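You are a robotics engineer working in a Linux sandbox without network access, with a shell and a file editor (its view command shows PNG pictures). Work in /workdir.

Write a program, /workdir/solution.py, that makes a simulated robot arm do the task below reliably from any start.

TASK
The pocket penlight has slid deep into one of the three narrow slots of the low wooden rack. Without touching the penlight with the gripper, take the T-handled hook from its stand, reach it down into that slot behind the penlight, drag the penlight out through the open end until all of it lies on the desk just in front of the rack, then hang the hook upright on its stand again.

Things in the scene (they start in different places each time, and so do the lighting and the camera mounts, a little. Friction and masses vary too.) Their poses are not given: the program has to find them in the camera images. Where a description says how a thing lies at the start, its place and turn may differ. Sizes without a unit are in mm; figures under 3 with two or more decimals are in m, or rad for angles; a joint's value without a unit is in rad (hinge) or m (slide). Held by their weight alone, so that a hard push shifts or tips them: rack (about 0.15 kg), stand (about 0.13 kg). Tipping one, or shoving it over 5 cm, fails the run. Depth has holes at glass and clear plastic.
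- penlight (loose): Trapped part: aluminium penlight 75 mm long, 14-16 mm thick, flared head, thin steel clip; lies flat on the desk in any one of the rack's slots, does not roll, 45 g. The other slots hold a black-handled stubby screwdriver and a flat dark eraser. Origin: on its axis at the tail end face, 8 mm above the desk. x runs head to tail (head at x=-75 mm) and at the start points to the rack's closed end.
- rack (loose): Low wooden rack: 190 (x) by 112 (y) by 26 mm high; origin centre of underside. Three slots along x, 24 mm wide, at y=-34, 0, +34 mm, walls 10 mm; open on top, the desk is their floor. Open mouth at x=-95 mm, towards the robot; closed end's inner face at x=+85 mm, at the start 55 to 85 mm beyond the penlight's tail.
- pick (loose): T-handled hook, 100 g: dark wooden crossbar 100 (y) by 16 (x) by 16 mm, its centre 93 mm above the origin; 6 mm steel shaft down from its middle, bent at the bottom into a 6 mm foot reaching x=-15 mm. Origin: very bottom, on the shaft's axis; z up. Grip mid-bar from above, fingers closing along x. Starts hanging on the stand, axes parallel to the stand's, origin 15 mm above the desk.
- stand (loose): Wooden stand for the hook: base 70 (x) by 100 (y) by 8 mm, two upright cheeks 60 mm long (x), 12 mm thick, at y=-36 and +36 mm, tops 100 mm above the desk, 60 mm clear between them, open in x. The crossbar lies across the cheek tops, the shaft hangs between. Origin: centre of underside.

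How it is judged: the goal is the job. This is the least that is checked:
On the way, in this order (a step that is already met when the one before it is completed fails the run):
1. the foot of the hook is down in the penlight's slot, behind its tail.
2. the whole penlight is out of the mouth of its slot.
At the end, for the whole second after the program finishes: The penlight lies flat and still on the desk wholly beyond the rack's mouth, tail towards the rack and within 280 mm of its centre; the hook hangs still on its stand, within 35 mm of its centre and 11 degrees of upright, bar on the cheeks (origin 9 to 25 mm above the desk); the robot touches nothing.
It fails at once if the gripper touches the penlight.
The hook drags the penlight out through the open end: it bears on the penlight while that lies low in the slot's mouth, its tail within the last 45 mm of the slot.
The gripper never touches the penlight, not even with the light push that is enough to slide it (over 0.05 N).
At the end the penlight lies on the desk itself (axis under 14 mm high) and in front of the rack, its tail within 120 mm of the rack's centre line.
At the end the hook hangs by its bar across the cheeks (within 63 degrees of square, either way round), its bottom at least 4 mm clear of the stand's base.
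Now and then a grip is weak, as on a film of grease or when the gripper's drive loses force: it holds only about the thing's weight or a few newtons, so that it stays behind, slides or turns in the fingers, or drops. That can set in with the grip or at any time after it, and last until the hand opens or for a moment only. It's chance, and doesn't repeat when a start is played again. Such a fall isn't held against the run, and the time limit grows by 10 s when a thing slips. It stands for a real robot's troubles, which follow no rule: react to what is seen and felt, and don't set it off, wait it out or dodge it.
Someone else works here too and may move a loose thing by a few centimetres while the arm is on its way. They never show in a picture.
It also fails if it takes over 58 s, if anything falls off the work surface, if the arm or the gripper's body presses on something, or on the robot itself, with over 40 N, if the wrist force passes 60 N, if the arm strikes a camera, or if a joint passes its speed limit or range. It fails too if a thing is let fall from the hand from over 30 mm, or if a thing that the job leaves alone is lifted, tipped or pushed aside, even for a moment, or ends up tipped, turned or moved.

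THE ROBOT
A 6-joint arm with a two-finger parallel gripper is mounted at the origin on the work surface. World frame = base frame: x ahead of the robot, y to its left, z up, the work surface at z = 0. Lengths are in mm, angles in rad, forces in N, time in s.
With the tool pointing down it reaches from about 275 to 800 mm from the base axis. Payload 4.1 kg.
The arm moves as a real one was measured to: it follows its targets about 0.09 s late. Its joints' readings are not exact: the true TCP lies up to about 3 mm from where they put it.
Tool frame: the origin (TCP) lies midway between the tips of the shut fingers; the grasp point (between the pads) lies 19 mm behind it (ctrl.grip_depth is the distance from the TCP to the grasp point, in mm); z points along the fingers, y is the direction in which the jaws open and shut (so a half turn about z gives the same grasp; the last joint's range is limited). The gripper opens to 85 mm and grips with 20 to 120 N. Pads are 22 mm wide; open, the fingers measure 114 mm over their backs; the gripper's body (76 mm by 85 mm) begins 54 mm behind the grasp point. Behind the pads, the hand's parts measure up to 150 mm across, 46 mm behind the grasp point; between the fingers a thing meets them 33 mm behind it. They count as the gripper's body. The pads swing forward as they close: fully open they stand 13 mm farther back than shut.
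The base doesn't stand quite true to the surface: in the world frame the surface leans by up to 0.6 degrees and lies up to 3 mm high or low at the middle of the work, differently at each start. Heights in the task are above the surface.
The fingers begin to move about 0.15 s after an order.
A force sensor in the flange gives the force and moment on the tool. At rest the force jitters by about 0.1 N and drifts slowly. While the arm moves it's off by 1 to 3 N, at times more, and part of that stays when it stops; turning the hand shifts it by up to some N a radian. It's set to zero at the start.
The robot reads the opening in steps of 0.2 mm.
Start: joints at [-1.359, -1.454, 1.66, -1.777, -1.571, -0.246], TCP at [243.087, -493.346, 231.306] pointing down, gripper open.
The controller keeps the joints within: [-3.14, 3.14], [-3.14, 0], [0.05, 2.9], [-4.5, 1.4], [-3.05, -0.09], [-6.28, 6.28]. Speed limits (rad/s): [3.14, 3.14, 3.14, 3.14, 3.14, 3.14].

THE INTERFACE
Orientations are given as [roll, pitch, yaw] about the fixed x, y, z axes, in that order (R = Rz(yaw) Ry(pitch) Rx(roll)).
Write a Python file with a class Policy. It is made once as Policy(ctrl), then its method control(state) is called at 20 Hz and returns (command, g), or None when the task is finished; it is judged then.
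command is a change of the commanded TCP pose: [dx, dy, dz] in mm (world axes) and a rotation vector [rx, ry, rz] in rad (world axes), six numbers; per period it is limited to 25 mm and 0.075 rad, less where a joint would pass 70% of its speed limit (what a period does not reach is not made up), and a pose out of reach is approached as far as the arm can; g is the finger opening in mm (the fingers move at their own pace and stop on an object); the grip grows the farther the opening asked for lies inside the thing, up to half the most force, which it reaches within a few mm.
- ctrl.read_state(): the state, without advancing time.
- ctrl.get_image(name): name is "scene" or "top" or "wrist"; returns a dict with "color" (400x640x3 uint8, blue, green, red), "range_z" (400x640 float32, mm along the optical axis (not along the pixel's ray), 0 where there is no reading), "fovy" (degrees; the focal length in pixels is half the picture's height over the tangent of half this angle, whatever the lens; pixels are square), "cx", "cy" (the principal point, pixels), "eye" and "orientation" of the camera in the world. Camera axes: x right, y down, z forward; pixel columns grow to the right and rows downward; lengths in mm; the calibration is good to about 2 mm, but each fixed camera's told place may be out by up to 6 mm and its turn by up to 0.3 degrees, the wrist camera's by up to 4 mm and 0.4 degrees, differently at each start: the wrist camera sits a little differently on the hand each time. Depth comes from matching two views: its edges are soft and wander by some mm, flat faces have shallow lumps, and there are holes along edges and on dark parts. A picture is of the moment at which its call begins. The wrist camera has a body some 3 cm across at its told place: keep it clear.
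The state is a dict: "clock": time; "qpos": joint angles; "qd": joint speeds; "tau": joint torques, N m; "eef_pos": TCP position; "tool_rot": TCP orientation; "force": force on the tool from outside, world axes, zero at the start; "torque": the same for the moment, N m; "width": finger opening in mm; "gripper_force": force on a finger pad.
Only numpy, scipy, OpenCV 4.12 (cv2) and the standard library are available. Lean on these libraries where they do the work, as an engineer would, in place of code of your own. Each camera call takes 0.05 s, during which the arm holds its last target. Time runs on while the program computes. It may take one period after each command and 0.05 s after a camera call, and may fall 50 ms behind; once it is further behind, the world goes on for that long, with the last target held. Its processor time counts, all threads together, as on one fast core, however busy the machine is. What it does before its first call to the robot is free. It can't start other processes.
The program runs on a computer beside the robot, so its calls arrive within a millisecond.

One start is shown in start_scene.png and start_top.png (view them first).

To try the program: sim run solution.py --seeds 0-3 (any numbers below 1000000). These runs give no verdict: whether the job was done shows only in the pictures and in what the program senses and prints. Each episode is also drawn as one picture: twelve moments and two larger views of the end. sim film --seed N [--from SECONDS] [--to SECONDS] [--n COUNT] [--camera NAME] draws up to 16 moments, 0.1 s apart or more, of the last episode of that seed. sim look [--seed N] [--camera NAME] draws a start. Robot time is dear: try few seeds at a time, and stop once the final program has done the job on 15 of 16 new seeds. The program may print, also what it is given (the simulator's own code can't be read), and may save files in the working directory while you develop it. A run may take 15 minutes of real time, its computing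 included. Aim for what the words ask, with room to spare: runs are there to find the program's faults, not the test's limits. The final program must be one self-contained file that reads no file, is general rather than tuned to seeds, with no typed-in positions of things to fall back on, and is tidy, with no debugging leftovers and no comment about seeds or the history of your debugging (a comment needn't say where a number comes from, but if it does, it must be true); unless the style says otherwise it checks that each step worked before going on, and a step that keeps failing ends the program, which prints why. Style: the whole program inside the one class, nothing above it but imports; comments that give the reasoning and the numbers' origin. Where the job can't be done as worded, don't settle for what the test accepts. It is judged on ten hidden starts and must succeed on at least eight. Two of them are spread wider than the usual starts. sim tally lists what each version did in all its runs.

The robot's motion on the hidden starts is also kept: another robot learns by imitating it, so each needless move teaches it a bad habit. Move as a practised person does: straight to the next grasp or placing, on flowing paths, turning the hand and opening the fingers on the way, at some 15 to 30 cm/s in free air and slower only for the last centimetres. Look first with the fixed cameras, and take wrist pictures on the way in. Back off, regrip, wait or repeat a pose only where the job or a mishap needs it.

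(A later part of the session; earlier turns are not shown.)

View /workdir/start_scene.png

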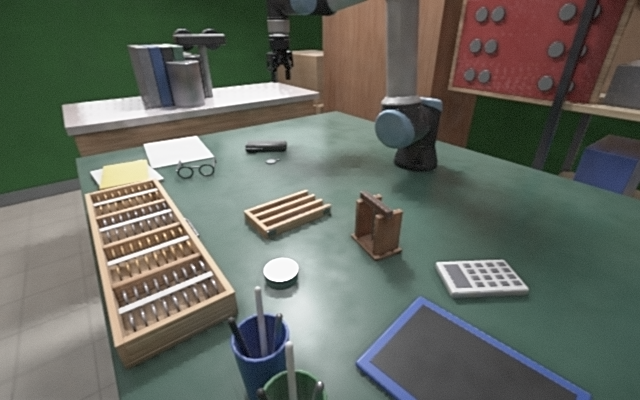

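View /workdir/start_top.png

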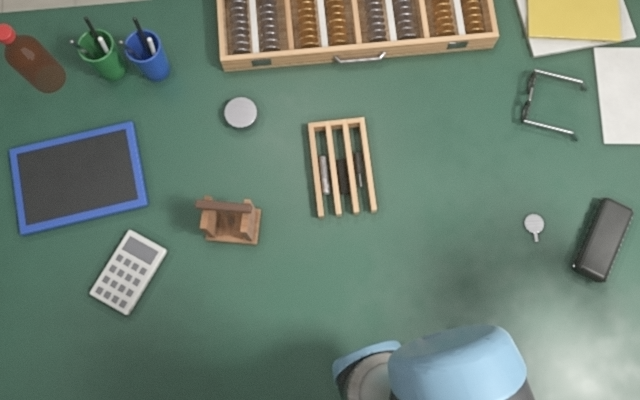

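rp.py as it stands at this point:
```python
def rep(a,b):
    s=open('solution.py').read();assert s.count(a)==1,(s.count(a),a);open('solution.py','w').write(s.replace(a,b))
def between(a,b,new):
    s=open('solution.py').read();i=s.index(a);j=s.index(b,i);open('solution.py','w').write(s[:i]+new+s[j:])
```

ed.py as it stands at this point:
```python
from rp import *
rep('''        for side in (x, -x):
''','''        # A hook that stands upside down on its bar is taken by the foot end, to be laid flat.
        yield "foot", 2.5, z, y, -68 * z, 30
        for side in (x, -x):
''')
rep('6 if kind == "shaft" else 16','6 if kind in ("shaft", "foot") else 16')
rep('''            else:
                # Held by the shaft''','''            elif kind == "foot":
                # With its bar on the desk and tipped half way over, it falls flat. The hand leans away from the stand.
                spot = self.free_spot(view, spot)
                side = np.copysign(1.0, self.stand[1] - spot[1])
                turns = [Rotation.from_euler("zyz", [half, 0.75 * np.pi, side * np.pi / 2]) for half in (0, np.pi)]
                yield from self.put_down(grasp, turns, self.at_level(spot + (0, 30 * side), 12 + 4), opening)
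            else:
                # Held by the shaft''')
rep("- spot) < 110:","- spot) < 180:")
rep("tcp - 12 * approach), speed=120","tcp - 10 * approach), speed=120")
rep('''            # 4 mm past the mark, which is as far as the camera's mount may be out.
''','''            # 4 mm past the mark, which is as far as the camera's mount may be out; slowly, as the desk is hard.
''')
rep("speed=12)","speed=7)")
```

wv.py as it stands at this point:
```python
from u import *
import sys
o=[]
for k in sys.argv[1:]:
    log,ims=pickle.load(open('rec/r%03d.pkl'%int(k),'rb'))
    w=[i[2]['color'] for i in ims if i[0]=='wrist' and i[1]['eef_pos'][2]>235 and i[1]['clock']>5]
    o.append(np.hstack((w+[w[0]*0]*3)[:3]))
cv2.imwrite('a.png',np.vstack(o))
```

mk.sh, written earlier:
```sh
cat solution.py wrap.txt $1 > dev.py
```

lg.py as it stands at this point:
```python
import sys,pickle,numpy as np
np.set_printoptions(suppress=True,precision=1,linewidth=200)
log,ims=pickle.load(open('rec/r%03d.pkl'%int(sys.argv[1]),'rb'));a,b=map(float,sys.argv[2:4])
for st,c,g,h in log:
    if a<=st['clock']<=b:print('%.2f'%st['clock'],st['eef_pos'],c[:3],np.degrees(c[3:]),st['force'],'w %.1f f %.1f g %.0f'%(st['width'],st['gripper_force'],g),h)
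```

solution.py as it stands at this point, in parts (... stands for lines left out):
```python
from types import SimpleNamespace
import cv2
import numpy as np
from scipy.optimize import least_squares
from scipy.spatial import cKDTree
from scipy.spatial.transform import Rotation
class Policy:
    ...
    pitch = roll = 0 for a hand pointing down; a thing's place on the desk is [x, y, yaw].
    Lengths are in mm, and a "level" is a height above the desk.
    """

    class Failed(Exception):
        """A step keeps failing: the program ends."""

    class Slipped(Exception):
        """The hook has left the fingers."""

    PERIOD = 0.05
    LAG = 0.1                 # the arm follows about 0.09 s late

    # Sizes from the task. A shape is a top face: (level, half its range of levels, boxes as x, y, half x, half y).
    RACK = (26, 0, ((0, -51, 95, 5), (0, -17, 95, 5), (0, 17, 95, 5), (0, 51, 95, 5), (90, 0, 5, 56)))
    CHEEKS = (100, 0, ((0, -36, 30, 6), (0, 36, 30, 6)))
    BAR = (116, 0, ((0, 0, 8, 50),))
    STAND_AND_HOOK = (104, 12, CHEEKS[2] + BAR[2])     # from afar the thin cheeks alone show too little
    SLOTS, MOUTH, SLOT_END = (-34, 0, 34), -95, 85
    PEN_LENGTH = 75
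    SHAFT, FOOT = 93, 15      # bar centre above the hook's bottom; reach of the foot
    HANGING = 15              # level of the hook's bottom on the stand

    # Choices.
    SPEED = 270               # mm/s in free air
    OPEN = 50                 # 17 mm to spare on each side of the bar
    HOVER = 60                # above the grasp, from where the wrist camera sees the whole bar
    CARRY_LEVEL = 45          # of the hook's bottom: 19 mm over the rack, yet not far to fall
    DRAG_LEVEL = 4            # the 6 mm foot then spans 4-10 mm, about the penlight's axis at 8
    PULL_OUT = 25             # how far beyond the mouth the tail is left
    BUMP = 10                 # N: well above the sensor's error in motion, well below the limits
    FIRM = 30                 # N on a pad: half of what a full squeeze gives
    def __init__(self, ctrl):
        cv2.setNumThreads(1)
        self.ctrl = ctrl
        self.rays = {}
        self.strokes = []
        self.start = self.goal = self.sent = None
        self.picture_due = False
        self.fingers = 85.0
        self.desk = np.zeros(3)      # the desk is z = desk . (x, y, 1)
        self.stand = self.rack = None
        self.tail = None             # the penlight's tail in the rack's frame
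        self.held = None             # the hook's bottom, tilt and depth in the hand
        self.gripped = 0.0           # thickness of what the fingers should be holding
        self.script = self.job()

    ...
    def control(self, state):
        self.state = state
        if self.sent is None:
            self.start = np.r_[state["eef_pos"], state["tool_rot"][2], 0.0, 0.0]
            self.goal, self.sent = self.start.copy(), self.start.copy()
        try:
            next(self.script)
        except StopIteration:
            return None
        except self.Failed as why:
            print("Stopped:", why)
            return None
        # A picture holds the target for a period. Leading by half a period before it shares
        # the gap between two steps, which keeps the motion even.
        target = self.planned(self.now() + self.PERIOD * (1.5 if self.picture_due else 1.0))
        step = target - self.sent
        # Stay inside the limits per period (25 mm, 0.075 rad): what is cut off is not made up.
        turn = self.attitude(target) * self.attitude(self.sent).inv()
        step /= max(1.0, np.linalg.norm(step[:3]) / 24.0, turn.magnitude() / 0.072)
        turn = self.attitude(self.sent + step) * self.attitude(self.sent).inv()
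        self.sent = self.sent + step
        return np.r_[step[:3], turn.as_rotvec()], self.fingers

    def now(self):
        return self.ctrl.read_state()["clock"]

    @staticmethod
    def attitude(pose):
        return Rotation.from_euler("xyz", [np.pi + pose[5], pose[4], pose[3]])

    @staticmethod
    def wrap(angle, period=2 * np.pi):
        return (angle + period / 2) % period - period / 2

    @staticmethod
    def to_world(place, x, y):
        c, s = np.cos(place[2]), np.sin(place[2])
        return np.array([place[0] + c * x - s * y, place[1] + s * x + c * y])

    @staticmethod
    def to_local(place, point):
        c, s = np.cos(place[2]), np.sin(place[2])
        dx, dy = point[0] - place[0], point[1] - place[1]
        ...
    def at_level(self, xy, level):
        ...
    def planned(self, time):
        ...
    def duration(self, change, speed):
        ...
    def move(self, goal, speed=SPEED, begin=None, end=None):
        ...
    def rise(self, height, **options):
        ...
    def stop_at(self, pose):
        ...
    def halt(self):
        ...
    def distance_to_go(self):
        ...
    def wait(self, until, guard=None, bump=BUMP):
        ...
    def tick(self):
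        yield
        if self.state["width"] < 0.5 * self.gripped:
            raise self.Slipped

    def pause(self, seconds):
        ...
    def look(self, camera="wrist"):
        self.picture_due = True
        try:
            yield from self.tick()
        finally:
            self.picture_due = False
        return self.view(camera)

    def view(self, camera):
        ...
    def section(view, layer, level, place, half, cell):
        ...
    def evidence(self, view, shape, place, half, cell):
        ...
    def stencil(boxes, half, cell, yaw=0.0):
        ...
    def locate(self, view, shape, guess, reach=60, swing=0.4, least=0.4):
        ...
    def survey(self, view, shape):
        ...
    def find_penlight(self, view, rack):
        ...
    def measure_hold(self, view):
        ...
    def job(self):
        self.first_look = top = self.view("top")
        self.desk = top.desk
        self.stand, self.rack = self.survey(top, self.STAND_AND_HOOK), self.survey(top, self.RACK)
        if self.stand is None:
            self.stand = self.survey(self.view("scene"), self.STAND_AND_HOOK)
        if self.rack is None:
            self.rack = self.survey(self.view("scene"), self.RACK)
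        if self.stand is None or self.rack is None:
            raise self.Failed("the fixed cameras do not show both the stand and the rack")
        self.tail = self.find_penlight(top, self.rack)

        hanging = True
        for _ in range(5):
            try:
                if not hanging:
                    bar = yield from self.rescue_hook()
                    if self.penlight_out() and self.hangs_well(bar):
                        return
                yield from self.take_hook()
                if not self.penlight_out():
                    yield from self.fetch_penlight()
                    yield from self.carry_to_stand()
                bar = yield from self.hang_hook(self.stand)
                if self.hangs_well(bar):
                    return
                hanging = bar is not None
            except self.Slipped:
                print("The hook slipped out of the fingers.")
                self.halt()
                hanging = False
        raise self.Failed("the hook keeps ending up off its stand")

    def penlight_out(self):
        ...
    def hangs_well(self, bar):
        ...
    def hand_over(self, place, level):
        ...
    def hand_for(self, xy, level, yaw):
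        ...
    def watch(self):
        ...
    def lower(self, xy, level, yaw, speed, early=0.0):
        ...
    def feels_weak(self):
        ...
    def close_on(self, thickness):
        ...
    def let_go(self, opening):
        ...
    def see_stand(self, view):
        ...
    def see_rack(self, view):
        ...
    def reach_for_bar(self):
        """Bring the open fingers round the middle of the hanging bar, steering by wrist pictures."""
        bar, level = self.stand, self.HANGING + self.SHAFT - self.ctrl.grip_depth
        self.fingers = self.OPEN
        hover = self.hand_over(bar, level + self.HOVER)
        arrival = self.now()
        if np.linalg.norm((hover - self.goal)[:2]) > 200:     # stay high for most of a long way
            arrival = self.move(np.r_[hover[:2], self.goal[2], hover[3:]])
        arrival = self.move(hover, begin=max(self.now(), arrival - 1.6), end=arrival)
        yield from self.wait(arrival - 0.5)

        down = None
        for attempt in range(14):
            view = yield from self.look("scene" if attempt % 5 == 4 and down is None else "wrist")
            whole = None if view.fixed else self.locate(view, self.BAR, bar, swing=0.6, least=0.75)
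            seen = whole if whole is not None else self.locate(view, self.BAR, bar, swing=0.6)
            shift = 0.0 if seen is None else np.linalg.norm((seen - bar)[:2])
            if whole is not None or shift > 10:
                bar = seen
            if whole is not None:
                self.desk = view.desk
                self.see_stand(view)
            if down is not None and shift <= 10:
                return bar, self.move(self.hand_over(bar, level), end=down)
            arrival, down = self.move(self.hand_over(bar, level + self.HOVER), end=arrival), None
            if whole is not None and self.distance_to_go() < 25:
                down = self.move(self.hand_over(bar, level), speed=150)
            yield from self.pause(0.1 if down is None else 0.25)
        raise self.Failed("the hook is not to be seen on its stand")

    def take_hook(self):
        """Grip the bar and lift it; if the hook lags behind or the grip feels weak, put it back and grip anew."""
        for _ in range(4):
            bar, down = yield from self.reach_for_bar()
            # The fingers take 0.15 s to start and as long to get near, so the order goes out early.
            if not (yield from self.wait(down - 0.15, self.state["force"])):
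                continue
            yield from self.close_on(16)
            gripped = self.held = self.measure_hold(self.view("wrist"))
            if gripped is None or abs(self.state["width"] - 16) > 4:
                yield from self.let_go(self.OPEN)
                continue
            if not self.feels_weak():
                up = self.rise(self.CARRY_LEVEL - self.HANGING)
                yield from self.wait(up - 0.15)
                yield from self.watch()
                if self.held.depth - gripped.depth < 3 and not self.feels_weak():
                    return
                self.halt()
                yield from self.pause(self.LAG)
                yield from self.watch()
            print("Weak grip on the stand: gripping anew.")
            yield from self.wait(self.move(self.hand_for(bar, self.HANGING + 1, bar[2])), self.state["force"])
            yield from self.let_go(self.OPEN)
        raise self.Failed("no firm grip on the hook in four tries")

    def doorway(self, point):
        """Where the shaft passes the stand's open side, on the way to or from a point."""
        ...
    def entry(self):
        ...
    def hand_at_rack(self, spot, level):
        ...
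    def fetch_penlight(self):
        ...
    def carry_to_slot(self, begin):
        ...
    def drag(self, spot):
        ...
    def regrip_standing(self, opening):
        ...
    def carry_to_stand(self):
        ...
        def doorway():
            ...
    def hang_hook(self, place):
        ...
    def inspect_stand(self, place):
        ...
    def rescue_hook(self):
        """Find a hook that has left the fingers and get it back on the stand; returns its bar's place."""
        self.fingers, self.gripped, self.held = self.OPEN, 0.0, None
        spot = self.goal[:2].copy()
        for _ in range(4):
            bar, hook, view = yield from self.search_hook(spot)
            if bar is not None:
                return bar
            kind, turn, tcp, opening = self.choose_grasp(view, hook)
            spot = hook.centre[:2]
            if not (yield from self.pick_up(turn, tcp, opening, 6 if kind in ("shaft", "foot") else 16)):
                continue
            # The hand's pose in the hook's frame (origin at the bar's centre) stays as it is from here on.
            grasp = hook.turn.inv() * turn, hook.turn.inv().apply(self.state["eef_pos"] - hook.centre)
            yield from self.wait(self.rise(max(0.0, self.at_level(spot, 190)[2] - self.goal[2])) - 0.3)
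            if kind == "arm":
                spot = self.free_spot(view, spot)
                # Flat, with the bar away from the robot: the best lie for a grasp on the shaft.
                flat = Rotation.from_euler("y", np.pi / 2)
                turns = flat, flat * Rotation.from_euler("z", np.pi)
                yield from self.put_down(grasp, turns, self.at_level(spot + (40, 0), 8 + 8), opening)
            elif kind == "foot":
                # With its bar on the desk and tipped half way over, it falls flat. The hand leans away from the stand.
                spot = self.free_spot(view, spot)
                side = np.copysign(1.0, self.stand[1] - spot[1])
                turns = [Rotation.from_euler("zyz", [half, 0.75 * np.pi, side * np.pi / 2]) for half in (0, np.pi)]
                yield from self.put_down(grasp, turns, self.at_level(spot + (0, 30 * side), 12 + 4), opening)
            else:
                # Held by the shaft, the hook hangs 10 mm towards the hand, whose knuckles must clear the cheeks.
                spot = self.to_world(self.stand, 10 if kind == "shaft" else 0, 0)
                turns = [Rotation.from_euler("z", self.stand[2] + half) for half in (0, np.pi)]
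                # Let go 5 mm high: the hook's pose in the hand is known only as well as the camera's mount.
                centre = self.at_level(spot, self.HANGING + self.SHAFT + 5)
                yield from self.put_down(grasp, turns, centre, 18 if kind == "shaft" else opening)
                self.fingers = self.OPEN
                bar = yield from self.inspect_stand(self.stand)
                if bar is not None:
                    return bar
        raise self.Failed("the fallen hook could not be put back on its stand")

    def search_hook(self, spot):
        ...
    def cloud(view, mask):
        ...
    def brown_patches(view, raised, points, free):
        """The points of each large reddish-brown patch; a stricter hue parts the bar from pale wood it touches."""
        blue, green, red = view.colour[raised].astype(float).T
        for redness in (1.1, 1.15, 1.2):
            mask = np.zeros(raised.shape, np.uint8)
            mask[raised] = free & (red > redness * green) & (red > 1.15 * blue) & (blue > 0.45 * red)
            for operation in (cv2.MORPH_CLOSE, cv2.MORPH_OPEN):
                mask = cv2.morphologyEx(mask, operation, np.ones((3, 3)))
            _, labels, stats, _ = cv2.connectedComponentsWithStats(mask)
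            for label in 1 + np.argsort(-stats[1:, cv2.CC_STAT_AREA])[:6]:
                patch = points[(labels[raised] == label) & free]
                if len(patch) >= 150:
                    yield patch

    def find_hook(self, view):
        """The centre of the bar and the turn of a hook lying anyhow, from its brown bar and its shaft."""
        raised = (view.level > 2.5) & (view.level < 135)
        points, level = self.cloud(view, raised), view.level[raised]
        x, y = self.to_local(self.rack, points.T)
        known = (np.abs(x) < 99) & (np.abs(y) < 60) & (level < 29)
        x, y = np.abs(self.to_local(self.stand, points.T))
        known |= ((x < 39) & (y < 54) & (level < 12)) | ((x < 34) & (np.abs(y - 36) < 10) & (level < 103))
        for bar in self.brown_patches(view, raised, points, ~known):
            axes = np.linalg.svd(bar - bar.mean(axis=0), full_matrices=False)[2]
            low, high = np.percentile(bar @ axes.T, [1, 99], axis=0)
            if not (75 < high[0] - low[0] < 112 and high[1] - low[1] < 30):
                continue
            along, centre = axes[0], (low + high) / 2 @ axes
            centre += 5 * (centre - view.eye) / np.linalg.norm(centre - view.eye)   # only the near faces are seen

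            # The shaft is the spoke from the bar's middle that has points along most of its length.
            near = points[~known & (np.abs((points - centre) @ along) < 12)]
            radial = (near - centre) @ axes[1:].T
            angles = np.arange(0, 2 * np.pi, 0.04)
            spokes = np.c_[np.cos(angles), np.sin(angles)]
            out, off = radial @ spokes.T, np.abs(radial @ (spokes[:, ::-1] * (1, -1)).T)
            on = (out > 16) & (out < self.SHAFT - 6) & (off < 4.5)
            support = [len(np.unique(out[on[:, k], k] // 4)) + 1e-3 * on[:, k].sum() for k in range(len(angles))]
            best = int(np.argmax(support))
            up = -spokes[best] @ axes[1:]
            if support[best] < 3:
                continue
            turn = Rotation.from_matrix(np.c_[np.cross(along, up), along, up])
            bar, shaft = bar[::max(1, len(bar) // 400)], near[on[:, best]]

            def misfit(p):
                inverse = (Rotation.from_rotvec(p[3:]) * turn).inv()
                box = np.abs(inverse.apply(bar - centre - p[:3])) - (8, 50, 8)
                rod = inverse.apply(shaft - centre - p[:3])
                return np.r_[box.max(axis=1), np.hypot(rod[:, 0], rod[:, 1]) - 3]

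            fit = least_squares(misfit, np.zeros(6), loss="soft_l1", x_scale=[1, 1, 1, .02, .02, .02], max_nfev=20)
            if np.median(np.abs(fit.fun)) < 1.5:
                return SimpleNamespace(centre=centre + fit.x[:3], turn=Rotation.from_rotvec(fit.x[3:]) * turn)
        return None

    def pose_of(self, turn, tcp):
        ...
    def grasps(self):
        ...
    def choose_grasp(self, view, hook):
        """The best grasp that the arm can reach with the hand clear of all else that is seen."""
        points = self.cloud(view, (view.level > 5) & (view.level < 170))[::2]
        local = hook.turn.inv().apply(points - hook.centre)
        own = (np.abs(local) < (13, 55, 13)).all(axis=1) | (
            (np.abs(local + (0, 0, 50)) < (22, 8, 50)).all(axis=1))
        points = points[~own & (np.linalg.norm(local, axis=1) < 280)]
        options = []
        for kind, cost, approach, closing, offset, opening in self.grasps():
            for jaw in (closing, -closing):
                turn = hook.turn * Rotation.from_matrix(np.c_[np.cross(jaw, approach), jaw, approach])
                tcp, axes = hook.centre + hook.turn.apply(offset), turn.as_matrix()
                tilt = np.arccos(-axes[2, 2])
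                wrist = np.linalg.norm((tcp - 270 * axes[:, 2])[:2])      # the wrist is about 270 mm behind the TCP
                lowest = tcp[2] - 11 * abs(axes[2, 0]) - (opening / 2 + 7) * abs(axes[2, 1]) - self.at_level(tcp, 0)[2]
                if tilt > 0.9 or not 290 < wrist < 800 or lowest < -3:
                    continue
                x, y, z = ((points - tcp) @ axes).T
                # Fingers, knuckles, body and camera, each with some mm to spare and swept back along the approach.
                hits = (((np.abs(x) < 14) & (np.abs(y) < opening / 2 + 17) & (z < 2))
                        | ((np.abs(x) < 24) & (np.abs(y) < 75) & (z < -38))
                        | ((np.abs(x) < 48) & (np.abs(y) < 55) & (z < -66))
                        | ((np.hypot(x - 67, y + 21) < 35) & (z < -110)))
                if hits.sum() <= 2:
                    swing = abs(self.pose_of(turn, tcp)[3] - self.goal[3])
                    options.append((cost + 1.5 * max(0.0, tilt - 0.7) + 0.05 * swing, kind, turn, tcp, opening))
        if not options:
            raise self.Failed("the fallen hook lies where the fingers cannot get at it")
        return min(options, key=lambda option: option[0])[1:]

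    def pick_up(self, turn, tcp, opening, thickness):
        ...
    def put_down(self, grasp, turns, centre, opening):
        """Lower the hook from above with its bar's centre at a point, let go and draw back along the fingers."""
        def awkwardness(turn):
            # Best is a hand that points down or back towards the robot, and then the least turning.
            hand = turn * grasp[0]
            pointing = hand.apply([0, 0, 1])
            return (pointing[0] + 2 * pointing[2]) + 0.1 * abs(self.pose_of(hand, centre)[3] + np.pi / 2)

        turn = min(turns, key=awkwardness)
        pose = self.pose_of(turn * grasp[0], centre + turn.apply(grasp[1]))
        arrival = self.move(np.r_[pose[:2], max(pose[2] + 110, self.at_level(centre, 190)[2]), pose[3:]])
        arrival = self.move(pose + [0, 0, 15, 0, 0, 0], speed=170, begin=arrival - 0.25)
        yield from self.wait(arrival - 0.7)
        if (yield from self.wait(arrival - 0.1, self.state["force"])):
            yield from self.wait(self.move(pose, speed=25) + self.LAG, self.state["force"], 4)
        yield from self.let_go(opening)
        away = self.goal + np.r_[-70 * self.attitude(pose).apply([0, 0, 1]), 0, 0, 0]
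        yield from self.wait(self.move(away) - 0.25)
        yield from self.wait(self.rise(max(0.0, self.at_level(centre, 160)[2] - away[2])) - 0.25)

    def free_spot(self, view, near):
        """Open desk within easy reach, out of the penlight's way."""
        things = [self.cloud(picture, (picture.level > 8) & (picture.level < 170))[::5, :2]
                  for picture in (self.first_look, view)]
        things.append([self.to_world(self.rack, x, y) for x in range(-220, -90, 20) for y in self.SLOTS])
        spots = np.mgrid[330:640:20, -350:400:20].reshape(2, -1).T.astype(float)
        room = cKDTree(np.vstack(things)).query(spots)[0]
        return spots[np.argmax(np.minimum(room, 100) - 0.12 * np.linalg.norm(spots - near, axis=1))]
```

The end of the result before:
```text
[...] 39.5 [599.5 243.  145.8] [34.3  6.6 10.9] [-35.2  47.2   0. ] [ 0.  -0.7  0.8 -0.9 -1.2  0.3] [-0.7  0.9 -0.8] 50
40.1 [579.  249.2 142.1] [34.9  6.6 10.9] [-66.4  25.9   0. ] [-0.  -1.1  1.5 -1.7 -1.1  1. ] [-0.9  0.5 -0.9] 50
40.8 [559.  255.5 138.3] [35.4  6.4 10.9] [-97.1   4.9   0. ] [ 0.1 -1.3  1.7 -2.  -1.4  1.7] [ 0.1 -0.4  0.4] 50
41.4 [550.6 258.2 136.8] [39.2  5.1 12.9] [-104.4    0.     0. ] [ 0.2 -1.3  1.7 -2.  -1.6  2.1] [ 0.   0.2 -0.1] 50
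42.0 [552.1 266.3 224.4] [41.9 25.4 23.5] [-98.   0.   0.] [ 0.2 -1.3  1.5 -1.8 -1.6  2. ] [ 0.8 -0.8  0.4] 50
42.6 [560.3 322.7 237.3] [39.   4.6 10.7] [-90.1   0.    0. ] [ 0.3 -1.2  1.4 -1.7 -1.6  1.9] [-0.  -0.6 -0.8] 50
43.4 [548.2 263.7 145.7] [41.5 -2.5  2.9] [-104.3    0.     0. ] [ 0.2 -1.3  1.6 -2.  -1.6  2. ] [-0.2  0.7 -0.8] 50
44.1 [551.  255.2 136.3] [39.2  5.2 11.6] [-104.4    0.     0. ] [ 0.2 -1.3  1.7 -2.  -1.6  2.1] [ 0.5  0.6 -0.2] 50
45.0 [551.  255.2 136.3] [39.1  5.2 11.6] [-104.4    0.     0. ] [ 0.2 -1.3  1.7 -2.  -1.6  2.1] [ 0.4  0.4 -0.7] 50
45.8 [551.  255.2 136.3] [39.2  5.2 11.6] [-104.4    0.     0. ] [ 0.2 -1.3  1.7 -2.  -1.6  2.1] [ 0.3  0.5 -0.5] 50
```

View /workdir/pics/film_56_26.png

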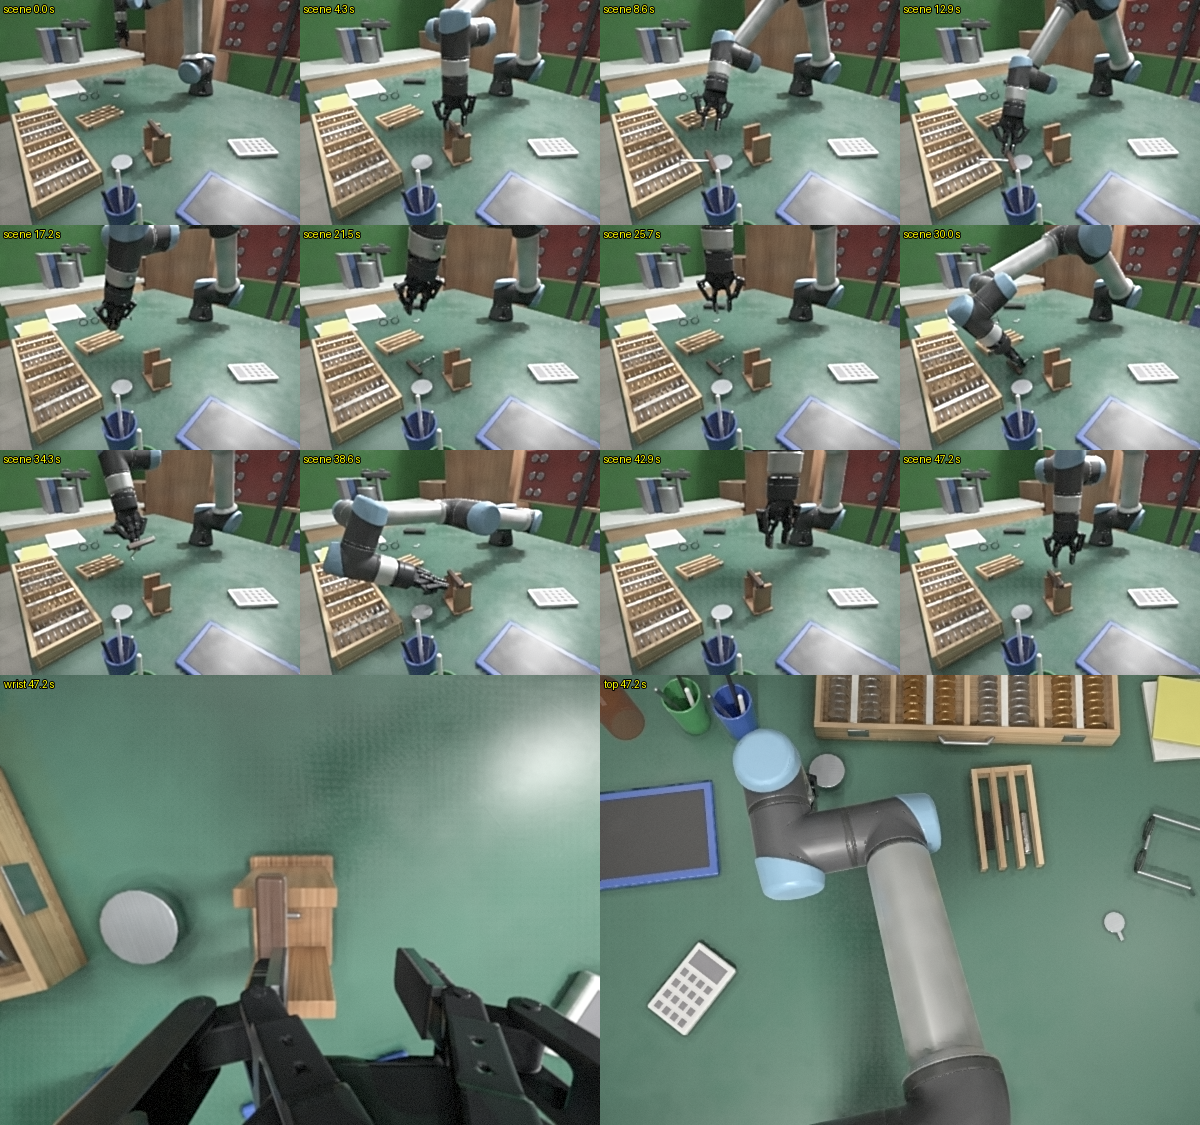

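```bash
cd /workdir; python3 lg.py 42 9.7 10.6; cat > ed.py <<'E'
from rp import *
rep('''        try:
            next(self.script)''','''        self.reconcile()
        try:
            next(self.script)''')
rep('''    def now(self):''','''    def reconcile(self):
        """The controller drops what the arm cannot reach. If the hand is outside the span of the
        last 0.4 s of targets, by more than 1 mm or 0.01 rad, take that much as dropped."""
        roll, pitch, yaw = self.state["tool_rot"]
        angles = self.sent[3:] + self.wrap(np.array([yaw, pitch, roll - np.pi]) - self.sent[3:])
        actual, slack = np.r_[self.state["eef_pos"], angles], np.repeat([1.0, 0.01], 3)
        self.recent = np.vstack([self.recent[-7:], self.sent])
        dropped = actual - np.clip(actual, self.recent.min(axis=0) - slack, self.recent.max(axis=0) + slack)
        self.sent, self.recent = self.sent + dropped, self.recent + dropped

    def now(self):''')
rep('''        self.picture_due = False
        self.fingers = 85.0''','''        self.recent = np.empty((0, 6))
        self.picture_due = False
        self.fingers = 85.0''')
between('''            # Best is a hand that points down or back''','''        turn = min(turns''','''            # Best is a hand that points down, with the wrist in the middle of the arm's reach, and little turning.
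            hand = turn * grasp[0]
            pointing = hand.apply([0, 0, 1])
            wrist = np.linalg.norm((centre - self.WRIST * pointing)[:2])
            return 4 * pointing[2] + abs(wrist - 540) / 150 + 0.15 * abs(self.pose_of(hand, centre)[3] - self.goal[3])

''')
rep("270 * axes[:, 2])[:2])      # the wrist is about 270 mm behind the TCP","self.WRIST * axes[:, 2])[:2])")
rep('''
    # Choices.''','''    WRIST = 270               # roughly how far the arm's wrist lies behind the TCP

    # Choices.''')
between('''                # Flat, with the bar away''','''            elif kind == "foot"''','''                # Flat, and with the bar not towards the robot, where the hand could not lean over it.
                turns = [Rotation.from_euler("zyz", [half, np.pi / 2, heading])
                         for half in (0, np.pi) for heading in (-1.4, 0, 1.4)]
                yield from self.put_down(grasp, turns, self.at_level(spot, 8 + 8), opening)
''')
rep("np.mgrid[330:640:20, -350:400:20]","np.mgrid[380:600:20, -300:320:20]")
rep("np.minimum(room, 100) - 0.12","np.minimum(room, 120) - 0.12")
between("            if not self.feels_weak():\n                up = self.rise","        raise self.Failed(\"no firm grip",'''            try:
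                if not self.feels_weak():
                    up = self.rise(self.CARRY_LEVEL - self.HANGING)
                    yield from self.wait(up - 0.15)
                    yield from self.watch()
                    if self.held.depth - gripped.depth < 3 and not self.feels_weak():
                        return
                    self.halt()
                    yield from self.pause(self.LAG)
                    yield from self.watch()
                yield from self.wait(self.move(self.hand_for(bar, self.HANGING + 1, bar[2])), self.state["force"])
            except self.Slipped:      # it stayed behind on the cheeks
                self.halt()
            print("Weak grip on the stand: gripping anew.")
            yield from self.let_go(self.OPEN)
''')
rep('''        raise self.Failed("the hook is not to be seen on its stand")''','''        raise self.Slipped''')
s=open('solution.py').read().replace('self.Slipped','self.HookLost').replace('class Slipped','class HookLost').replace('"""The hook has left the fingers."""','"""The hook has left the fingers, or is not on its stand when it should be."""').replace('print("The hook slipped out of the fingers.")','print("Lost the hook: looking for it.")')
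open('solution.py','w').write(s)
E
python3 ed.py
cat > d3.txt <<'E'
_W=Policy
class Policy(_W):
    def control(s,st):
        r=super().control(st)
        if r is None: return r
        if not hasattr(s,'t0') and s.gripped>0 and st['eef_pos'][2]>112 and np.linalg.norm(st['eef_pos'][:2]-s.stand[:2])>(9 if s.stand[0]>580 else 25): s.t0=st['clock']; print('drop',s.t0)
        if hasattr(s,'t0') and 0<=st['clock']-s.t0<0.25: return r[0],18.0
        return r
E
sh mk.sh d3.txt; sim run dev.py --seeds 26,14,24,17
```

```text
9.71 [478.5 367.9  92.1] [478.5 367.9  92.1] [-38.8   0.    0. ] [-1.2  0.8  5.4] w 15.1 f 60.6 g 0 False
9.76 [478.6 368.   92.2] [478.5 367.9  92.4] [-38.8   0.    0. ] [0.5 0.6 1.8] w 15.1 f 58.8 g 0 True
9.86 [478.6 368.   92.3] [478.5 367.9  94.3] [-38.8   0.    0. ] [0.5 0.6 0.8] w 15.1 f 58.8 g 0 True
9.91 [478.5 367.9  92.4] [478.5 367.9  98.6] [-38.8   0.    0. ] [ 0.4  0.1 -1.2] w 15.1 f 58.4 g 0 True
9.96 [478.3 367.8  93.5] [478.5 367.9 104.8] [-38.8   0.    0. ] [-0.2  0.8 -1.8] w 15.5 f 30.4 g 0 True
10.01 [478.2 367.8  96.4] [478.5 367.9 111.7] [-38.8   0.    0. ] [ 0.3  0.7 -1.3] w 15.8 f 9.9 g 0 True
10.06 [478.2 367.8 101.3] [478.5 367.9 117.4] [-38.8   0.    0. ] [ 0.9  0.7 -1.5] w 15.8 f 7.8 g 0 True
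10.11 [478.4 367.9 107.6] [478.5 367.9 121.6] [-38.8   0.    0. ] [ 0.2  0.8 -0.5] w 15.8 f 5.7 g 0 True
10.16 [478.5 367.9 113.7] [478.5 367.9 121.6] [-38.8   0.    0. ] [0.2 1.1 0.6] w 15.8 f 4.2 g 0 True
10.26 [478.8 368.1 121.1] [478.5 367.9 121.6] [-38.8   0.    0. ] [0.8 0.3 0.9] w 12.8 f 0.0 g 0 True
10.31 [478.7 368.  121.7] [478.5 367.9 121.8] [-38.8   0.    0. ] [0.1 0.1 0.3] w 4.6 f 0.0 g 50 False
10.36 [478.6 368.  121.7] [478.5 367.9 122.6] [-38.8   0.    0. ] [ 0.3 -0.1  0.2] w 0.2 f 0.0 g 50 False
10.41 [478.5 367.9 121.8] [478.5 367.9 124.7] [-38.8   0.    0. ] [ 0.3  0.2 -0.3] w 0.0 f 0.0 g 50 False
10.46 [478.4 367.9 122.3] [478.5 367.9 128.6] [-38.8   0.    0. ] [ 0.5 -0.  -0.7] w 0.0 f 0.0 g 50 False
10.51 [478.4 367.9 123.7] [478.5 367.9 134.6] [-38.8   0.    0. ] [-0.2  0.4 -0.5] w 6.0 f 0.0 g 50 False
10.56 [478.3 367.8 126.6] [478.5 367.9 142.7] [-38.8   0.    0. ] [ 0.   0.2 -1.4] w 13.3 f 0.0 g 50 False
seed 26: ran (8.74 s, 0.19 s of it while the program computed)
  peaks (forces smoothed over 0.04 s; joint_speed as a share of its limit): {'wrist_N': 3.33, 'joint_speed': 0.28}
  printed:
    drop 5.6167
    Lost the hook: looking for it.
    Stopped: the fallen hook lies where the fingers cannot get at it
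    rec 44 t=7.4 min grip force 0 depth range -18.7 -18.6 | last pen ['0.17 pen [  8.5 -33. ]']
seed 14: ran (51.66 s, 0.31 s of it while the program computed)
  peaks (forces smoothed over 0.04 s; joint_speed as a share of its limit): {'wrist_N': 8.31, 'joint_speed': 0.44}
  printed:
    drop 5.6417
    Lost the hook: looking for it.
    grasp arm 10.4
    grasp shaft 26.1
    rec 45 t=50.4 min grip force 0 depth range -19.0 -18.9 | last pen ['46.34 pen [-118.     -3.35]']
seed 24: stopped at 58.00 s: out of time (58.0 s, 0.13 s of it while the program computed)
  peaks (forces smoothed over 0.04 s; joint_speed as a share of its limit): {'wrist_N': 10.8, 'joint_speed': 0.52}
  printed:
    drop 5.6333
    Lost the hook: looking for it.
    grasp arm 7.4
    grasp shaft 21.3
    grasp shaft 34.6
seed 17: ran (8.67 s, 0.17 s of it while the program computed)
  peaks (forces smoothed over 0.04 s; joint_speed as a share of its limit): {'wrist_N': 3.31, 'joint_speed': 0.26}
  printed:
    drop 5.5583
    Lost the hook: looking for it.
    Stopped: the fallen hook lies where the fingers cannot get at it
    rec 43 t=7.4 min grip force 0 depth range -18.9 -18.8 | last pen ['0.16 pen [5.5 0. ]']
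seed 14 drawn, picture: /workdir/pics/film_60_14.png
seed 17 drawn, picture: /workdir/pics/film_60_17.png
seed 24 drawn, picture: /workdir/pics/film_60_24.png
seed 26 drawn, picture: /workdir/pics/film_60_26.png
4 run
```

```bash
cd /workdir; grep -E "hook|grasp" rec/r043.txt rec/r044.txt rec/r045.txt; python3 wv.py 43 44 45; sim film --seed 24 --from 18 --to 50 --n 16 --camera scene
```

View /workdir/a.png

```text
rec/r043.txt:7.31 hook (array([633.05, 311.47,  14.72]), [[-0.01, -0.01, 1.0], [-0.09, -1.0, -0.01], [1.0, -0.09, 0.01]])
rec/r044.txt:7.37 hook (array([740.46, 229.45,  31.42]), [[-0.37, 0.15, 0.92], [0.38, 0.92, 0.0], [-0.85, 0.35, -0.4]])
rec/r045.txt:7.39 hook None
rec/r045.txt:8.59 hook None
rec/r045.txt:10.39 hook (array([719.44, 111.82,  12.25]), [[-0.06, 0.17, -0.98], [0.88, 0.47, 0.03], [0.47, -0.86, -0.18]])
rec/r045.txt:10.44 grasp arm [699.3  101.53   8.91  -2.74   0.47  -0.2 ]
rec/r045.txt:26.04 hook (array([465.73,  16.5 ,   9.17]), [[0.01, 0.01, -1.0], [-0.99, 0.16, -0.01], [0.16, 0.99, 0.01]])
rec/r045.txt:26.09 grasp shaft [459.57 -21.     8.88  -1.74  -0.69   0.01]
picture: /workdir/pics/part_2_24.png
```

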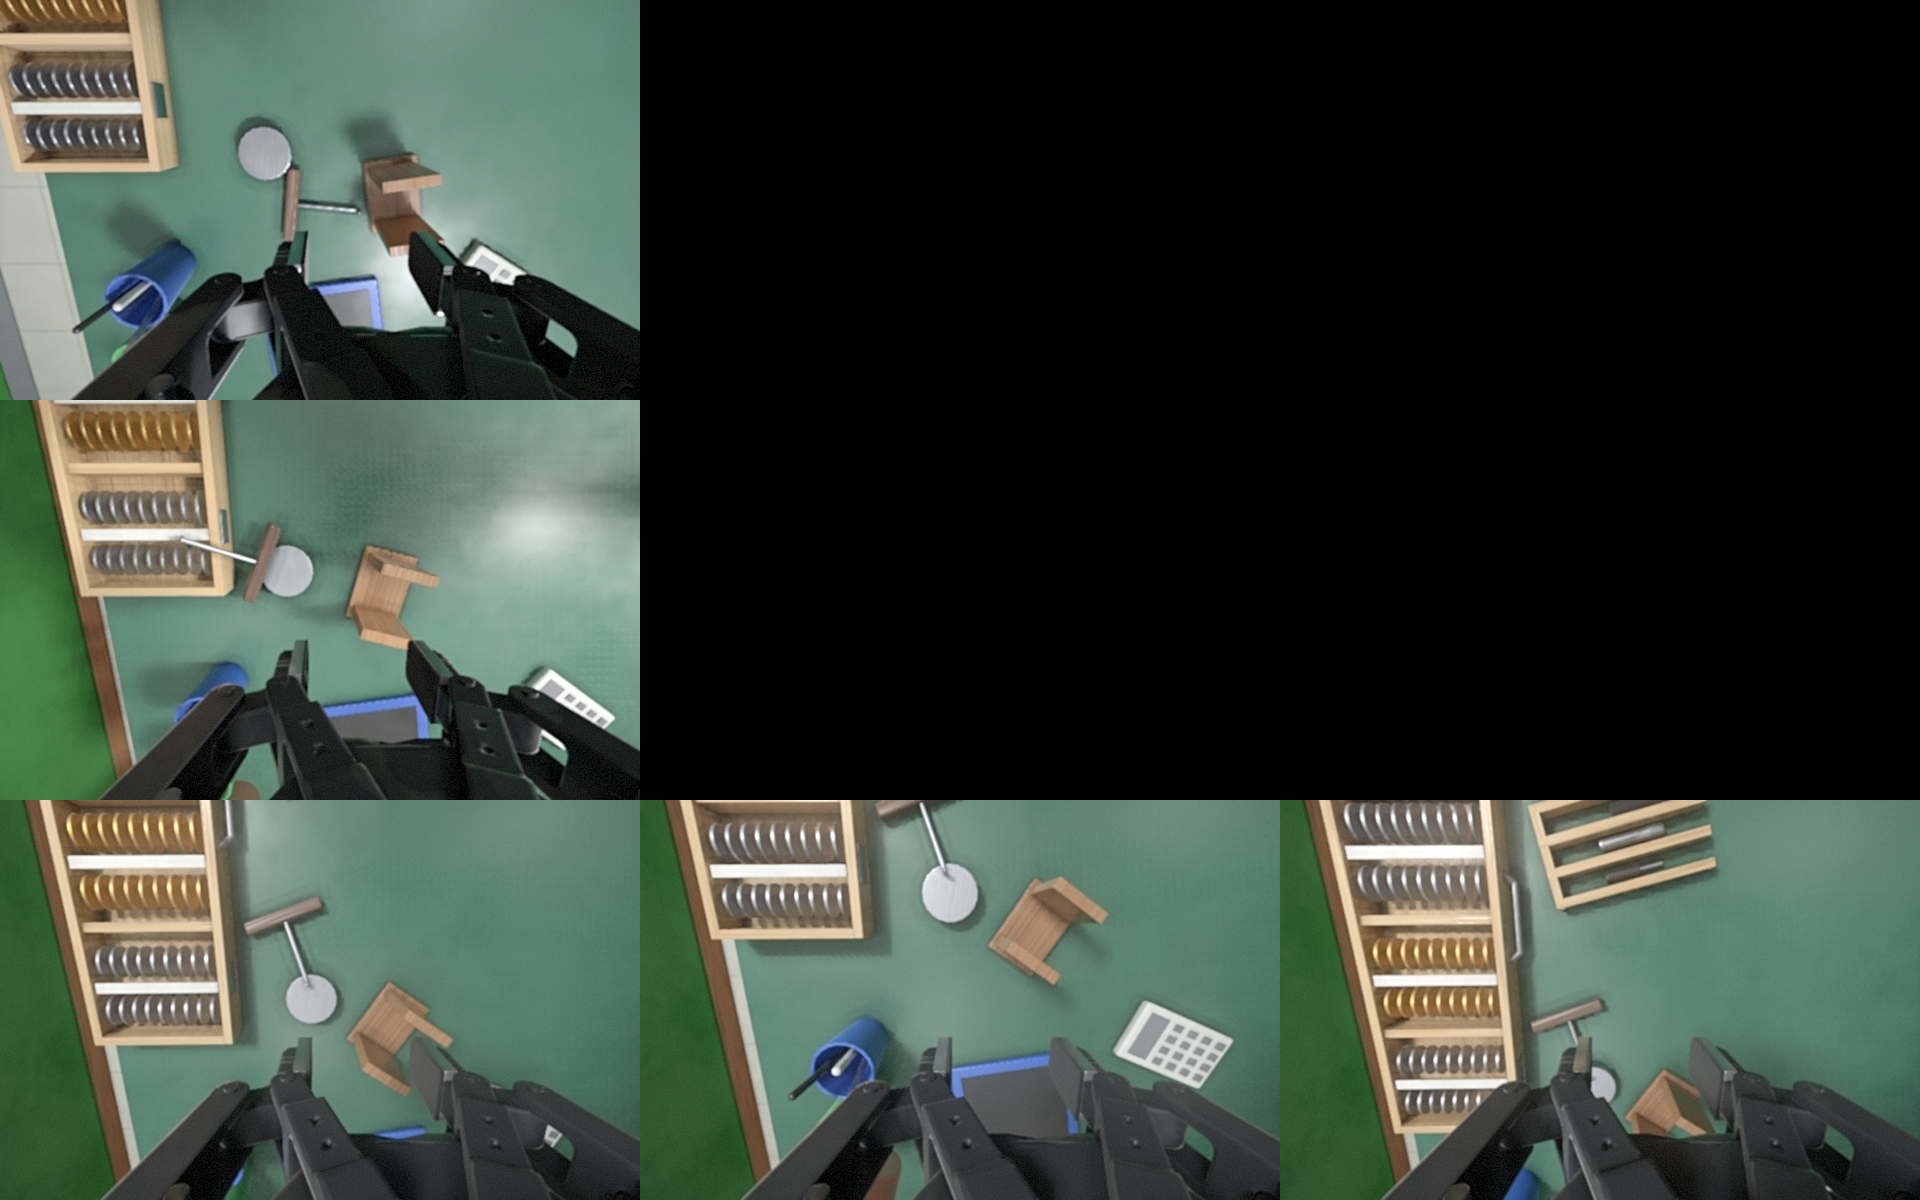

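View /workdir/pics/part_2_24.png

```bash
cd /workdir; cat > ed.py <<'E'
from rp import *
rep('''        points = self.cloud(view, (view.level > 5) & (view.level < 170))[::2]
''','''        points = self.cloud(view, self.standing(view, 5))[::2]
''')
rep("self.cloud(picture, (picture.level > 8) & (picture.level < 170))[::5, :2]\n                  for","self.cloud(picture, self.standing(picture, 8))[::5, :2] for")
rep("raised = (view.level > 2.5) & (view.level < 135)","raised = self.standing(view, 2.5)")
rep('''    @staticmethod
    def brown_patches''','''    @staticmethod
    def standing(view, level):
        """Pixels of what stands on the desk above a level, without the robot and the false depths at its edges."""
        robot = cv2.dilate((view.level > 190).astype(np.uint8), np.ones((9, 9)))
        return (view.level > level) & (robot == 0)

    @staticmethod
    def brown_patches''')
rep("for redness in (1.1, 1.15, 1.2):","for redness in (1.1, 1.15, 1.2, 1.03):")
rep("(red > 1.15 * blue)","(red > (redness + 0.05) * blue)")
rep('''"""The points of each large reddish-brown patch; a stricter hue parts the bar from pale wood it touches."""''','''"""The points of each large reddish-brown patch. A stricter hue parts the bar from pale wood
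        that it touches; a laxer one keeps it whole under glare."""''')
E
python3 ed.py; cat > t9.py <<'E'
exec(open('t1.py').read().split('for k in')[0])
for k in (8,9,10,11,21,22,24,37,38,39,40,41,43,44,45):
    log,ims=pickle.load(open('rec/r%03d.pkl'%k,'rb'));p=Policy(c);c.st,c.im=ims[0][1:];v=p.view('top');p.stand=p.survey(v,p.STAND_AND_HOOK);p.rack=p.survey(v,p.RACK);p.goal=np.r_[0,0,0,-1.57,0,0]
    for n,c.st,c.im in [i for i in ims if i[0]=='wrist' and i[1]['eef_pos'][2]>235 and i[1]['clock']>5][:1]:
        v=p.view(n);p.desk=v.desk;p.see_stand(v);p.see_rack(v);h=p.find_hook(v)
        try:g=h and p.choose_grasp(v,h)[0]
        except p.Failed as e:g=e
        print(k,h and (h.centre,h.turn.as_matrix().T.round(2).tolist()[2]),g)
E
python3 t9.py
```

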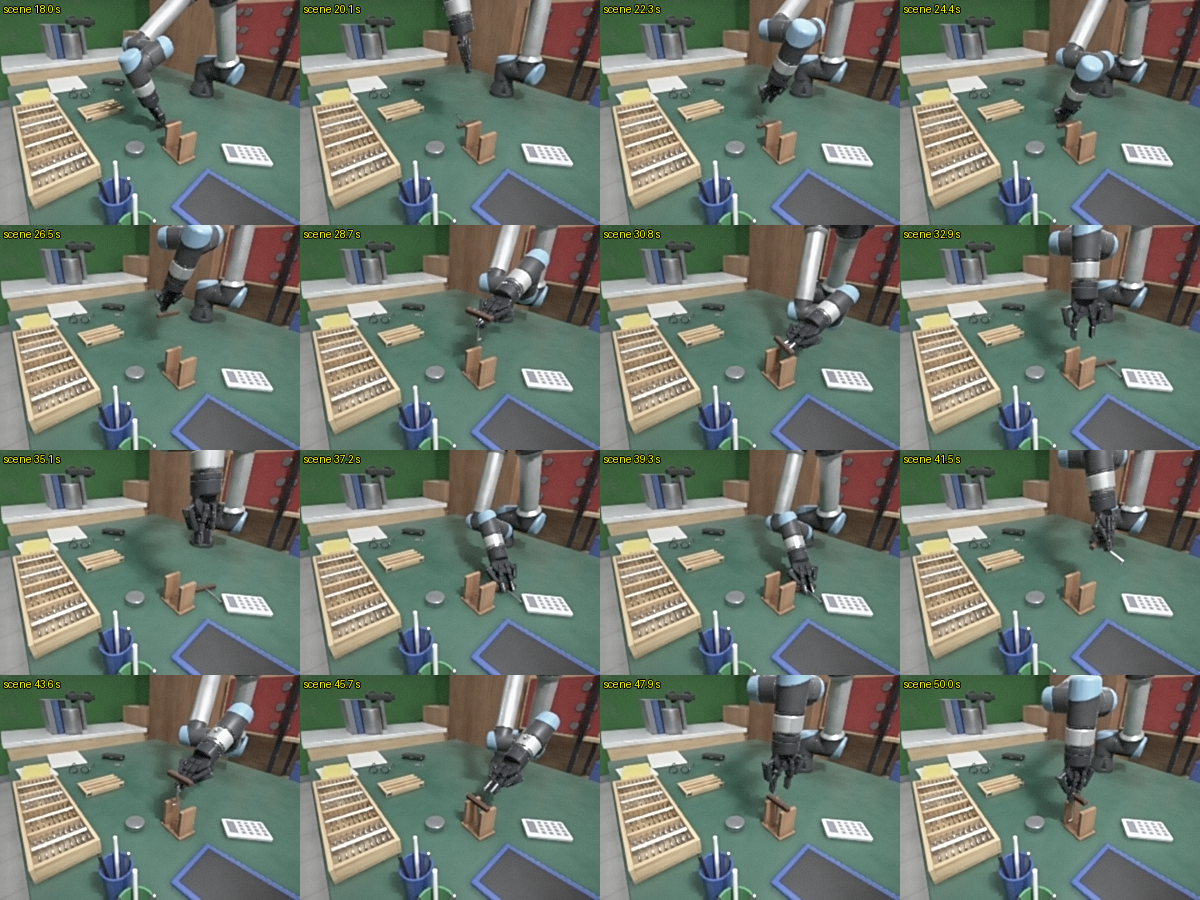

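```text
8 (array([569.26,  87.44,   5.62]), [0.82, -0.57, 0.01]) shaft
9 (array([449.69, 225.07,  13.39]), [0.99, 0.16, 0.0]) shaft
10 (array([552.6 , 276.63,  12.22]), [0.63, 0.77, 0.02]) shaft
11 (array([589.68, 217.74,   7.59]), [0.81, 0.59, 0.01]) shaft
21 (array([738.67, -65.24,  33.03]), [-0.38, -0.87, 0.31]) arm
22 (array([ 761.19, -247.5 ,   10.73]), [0.0, 0.01, -1.0]) the fallen hook lies where the fingers cannot get at it
24 (array([705.14, -49.82,  41.01]), [0.91, -0.42, 0.02]) shaft
37 (array([755.46, 219.46,   7.28]), [0.01, -0.0, -1.0]) foot
38 (array([600.77, 115.5 ,  23.3 ]), [0.68, -0.7, 0.2]) shaft
39 (array([429.16, 209.13,  11.94]), [-0.25, -0.97, -0.06]) shaft
40 (array([400.62, 240.85,   9.31]), [0.85, 0.53, 0.01]) arm
41 (array([740.34, 227.21,  31.44]), [-0.89, 0.19, -0.42]) arm
43 (array([633.03, 311.52,  14.71]), [1.0, -0.09, 0.01]) shaft
44 (array([740.46, 229.45,  31.42]), [-0.85, 0.35, -0.4]) the fallen hook lies where the fingers cannot get at it
45 (array([718.21, 108.91,  11.65]), [0.33, -0.93, -0.18]) arm
```

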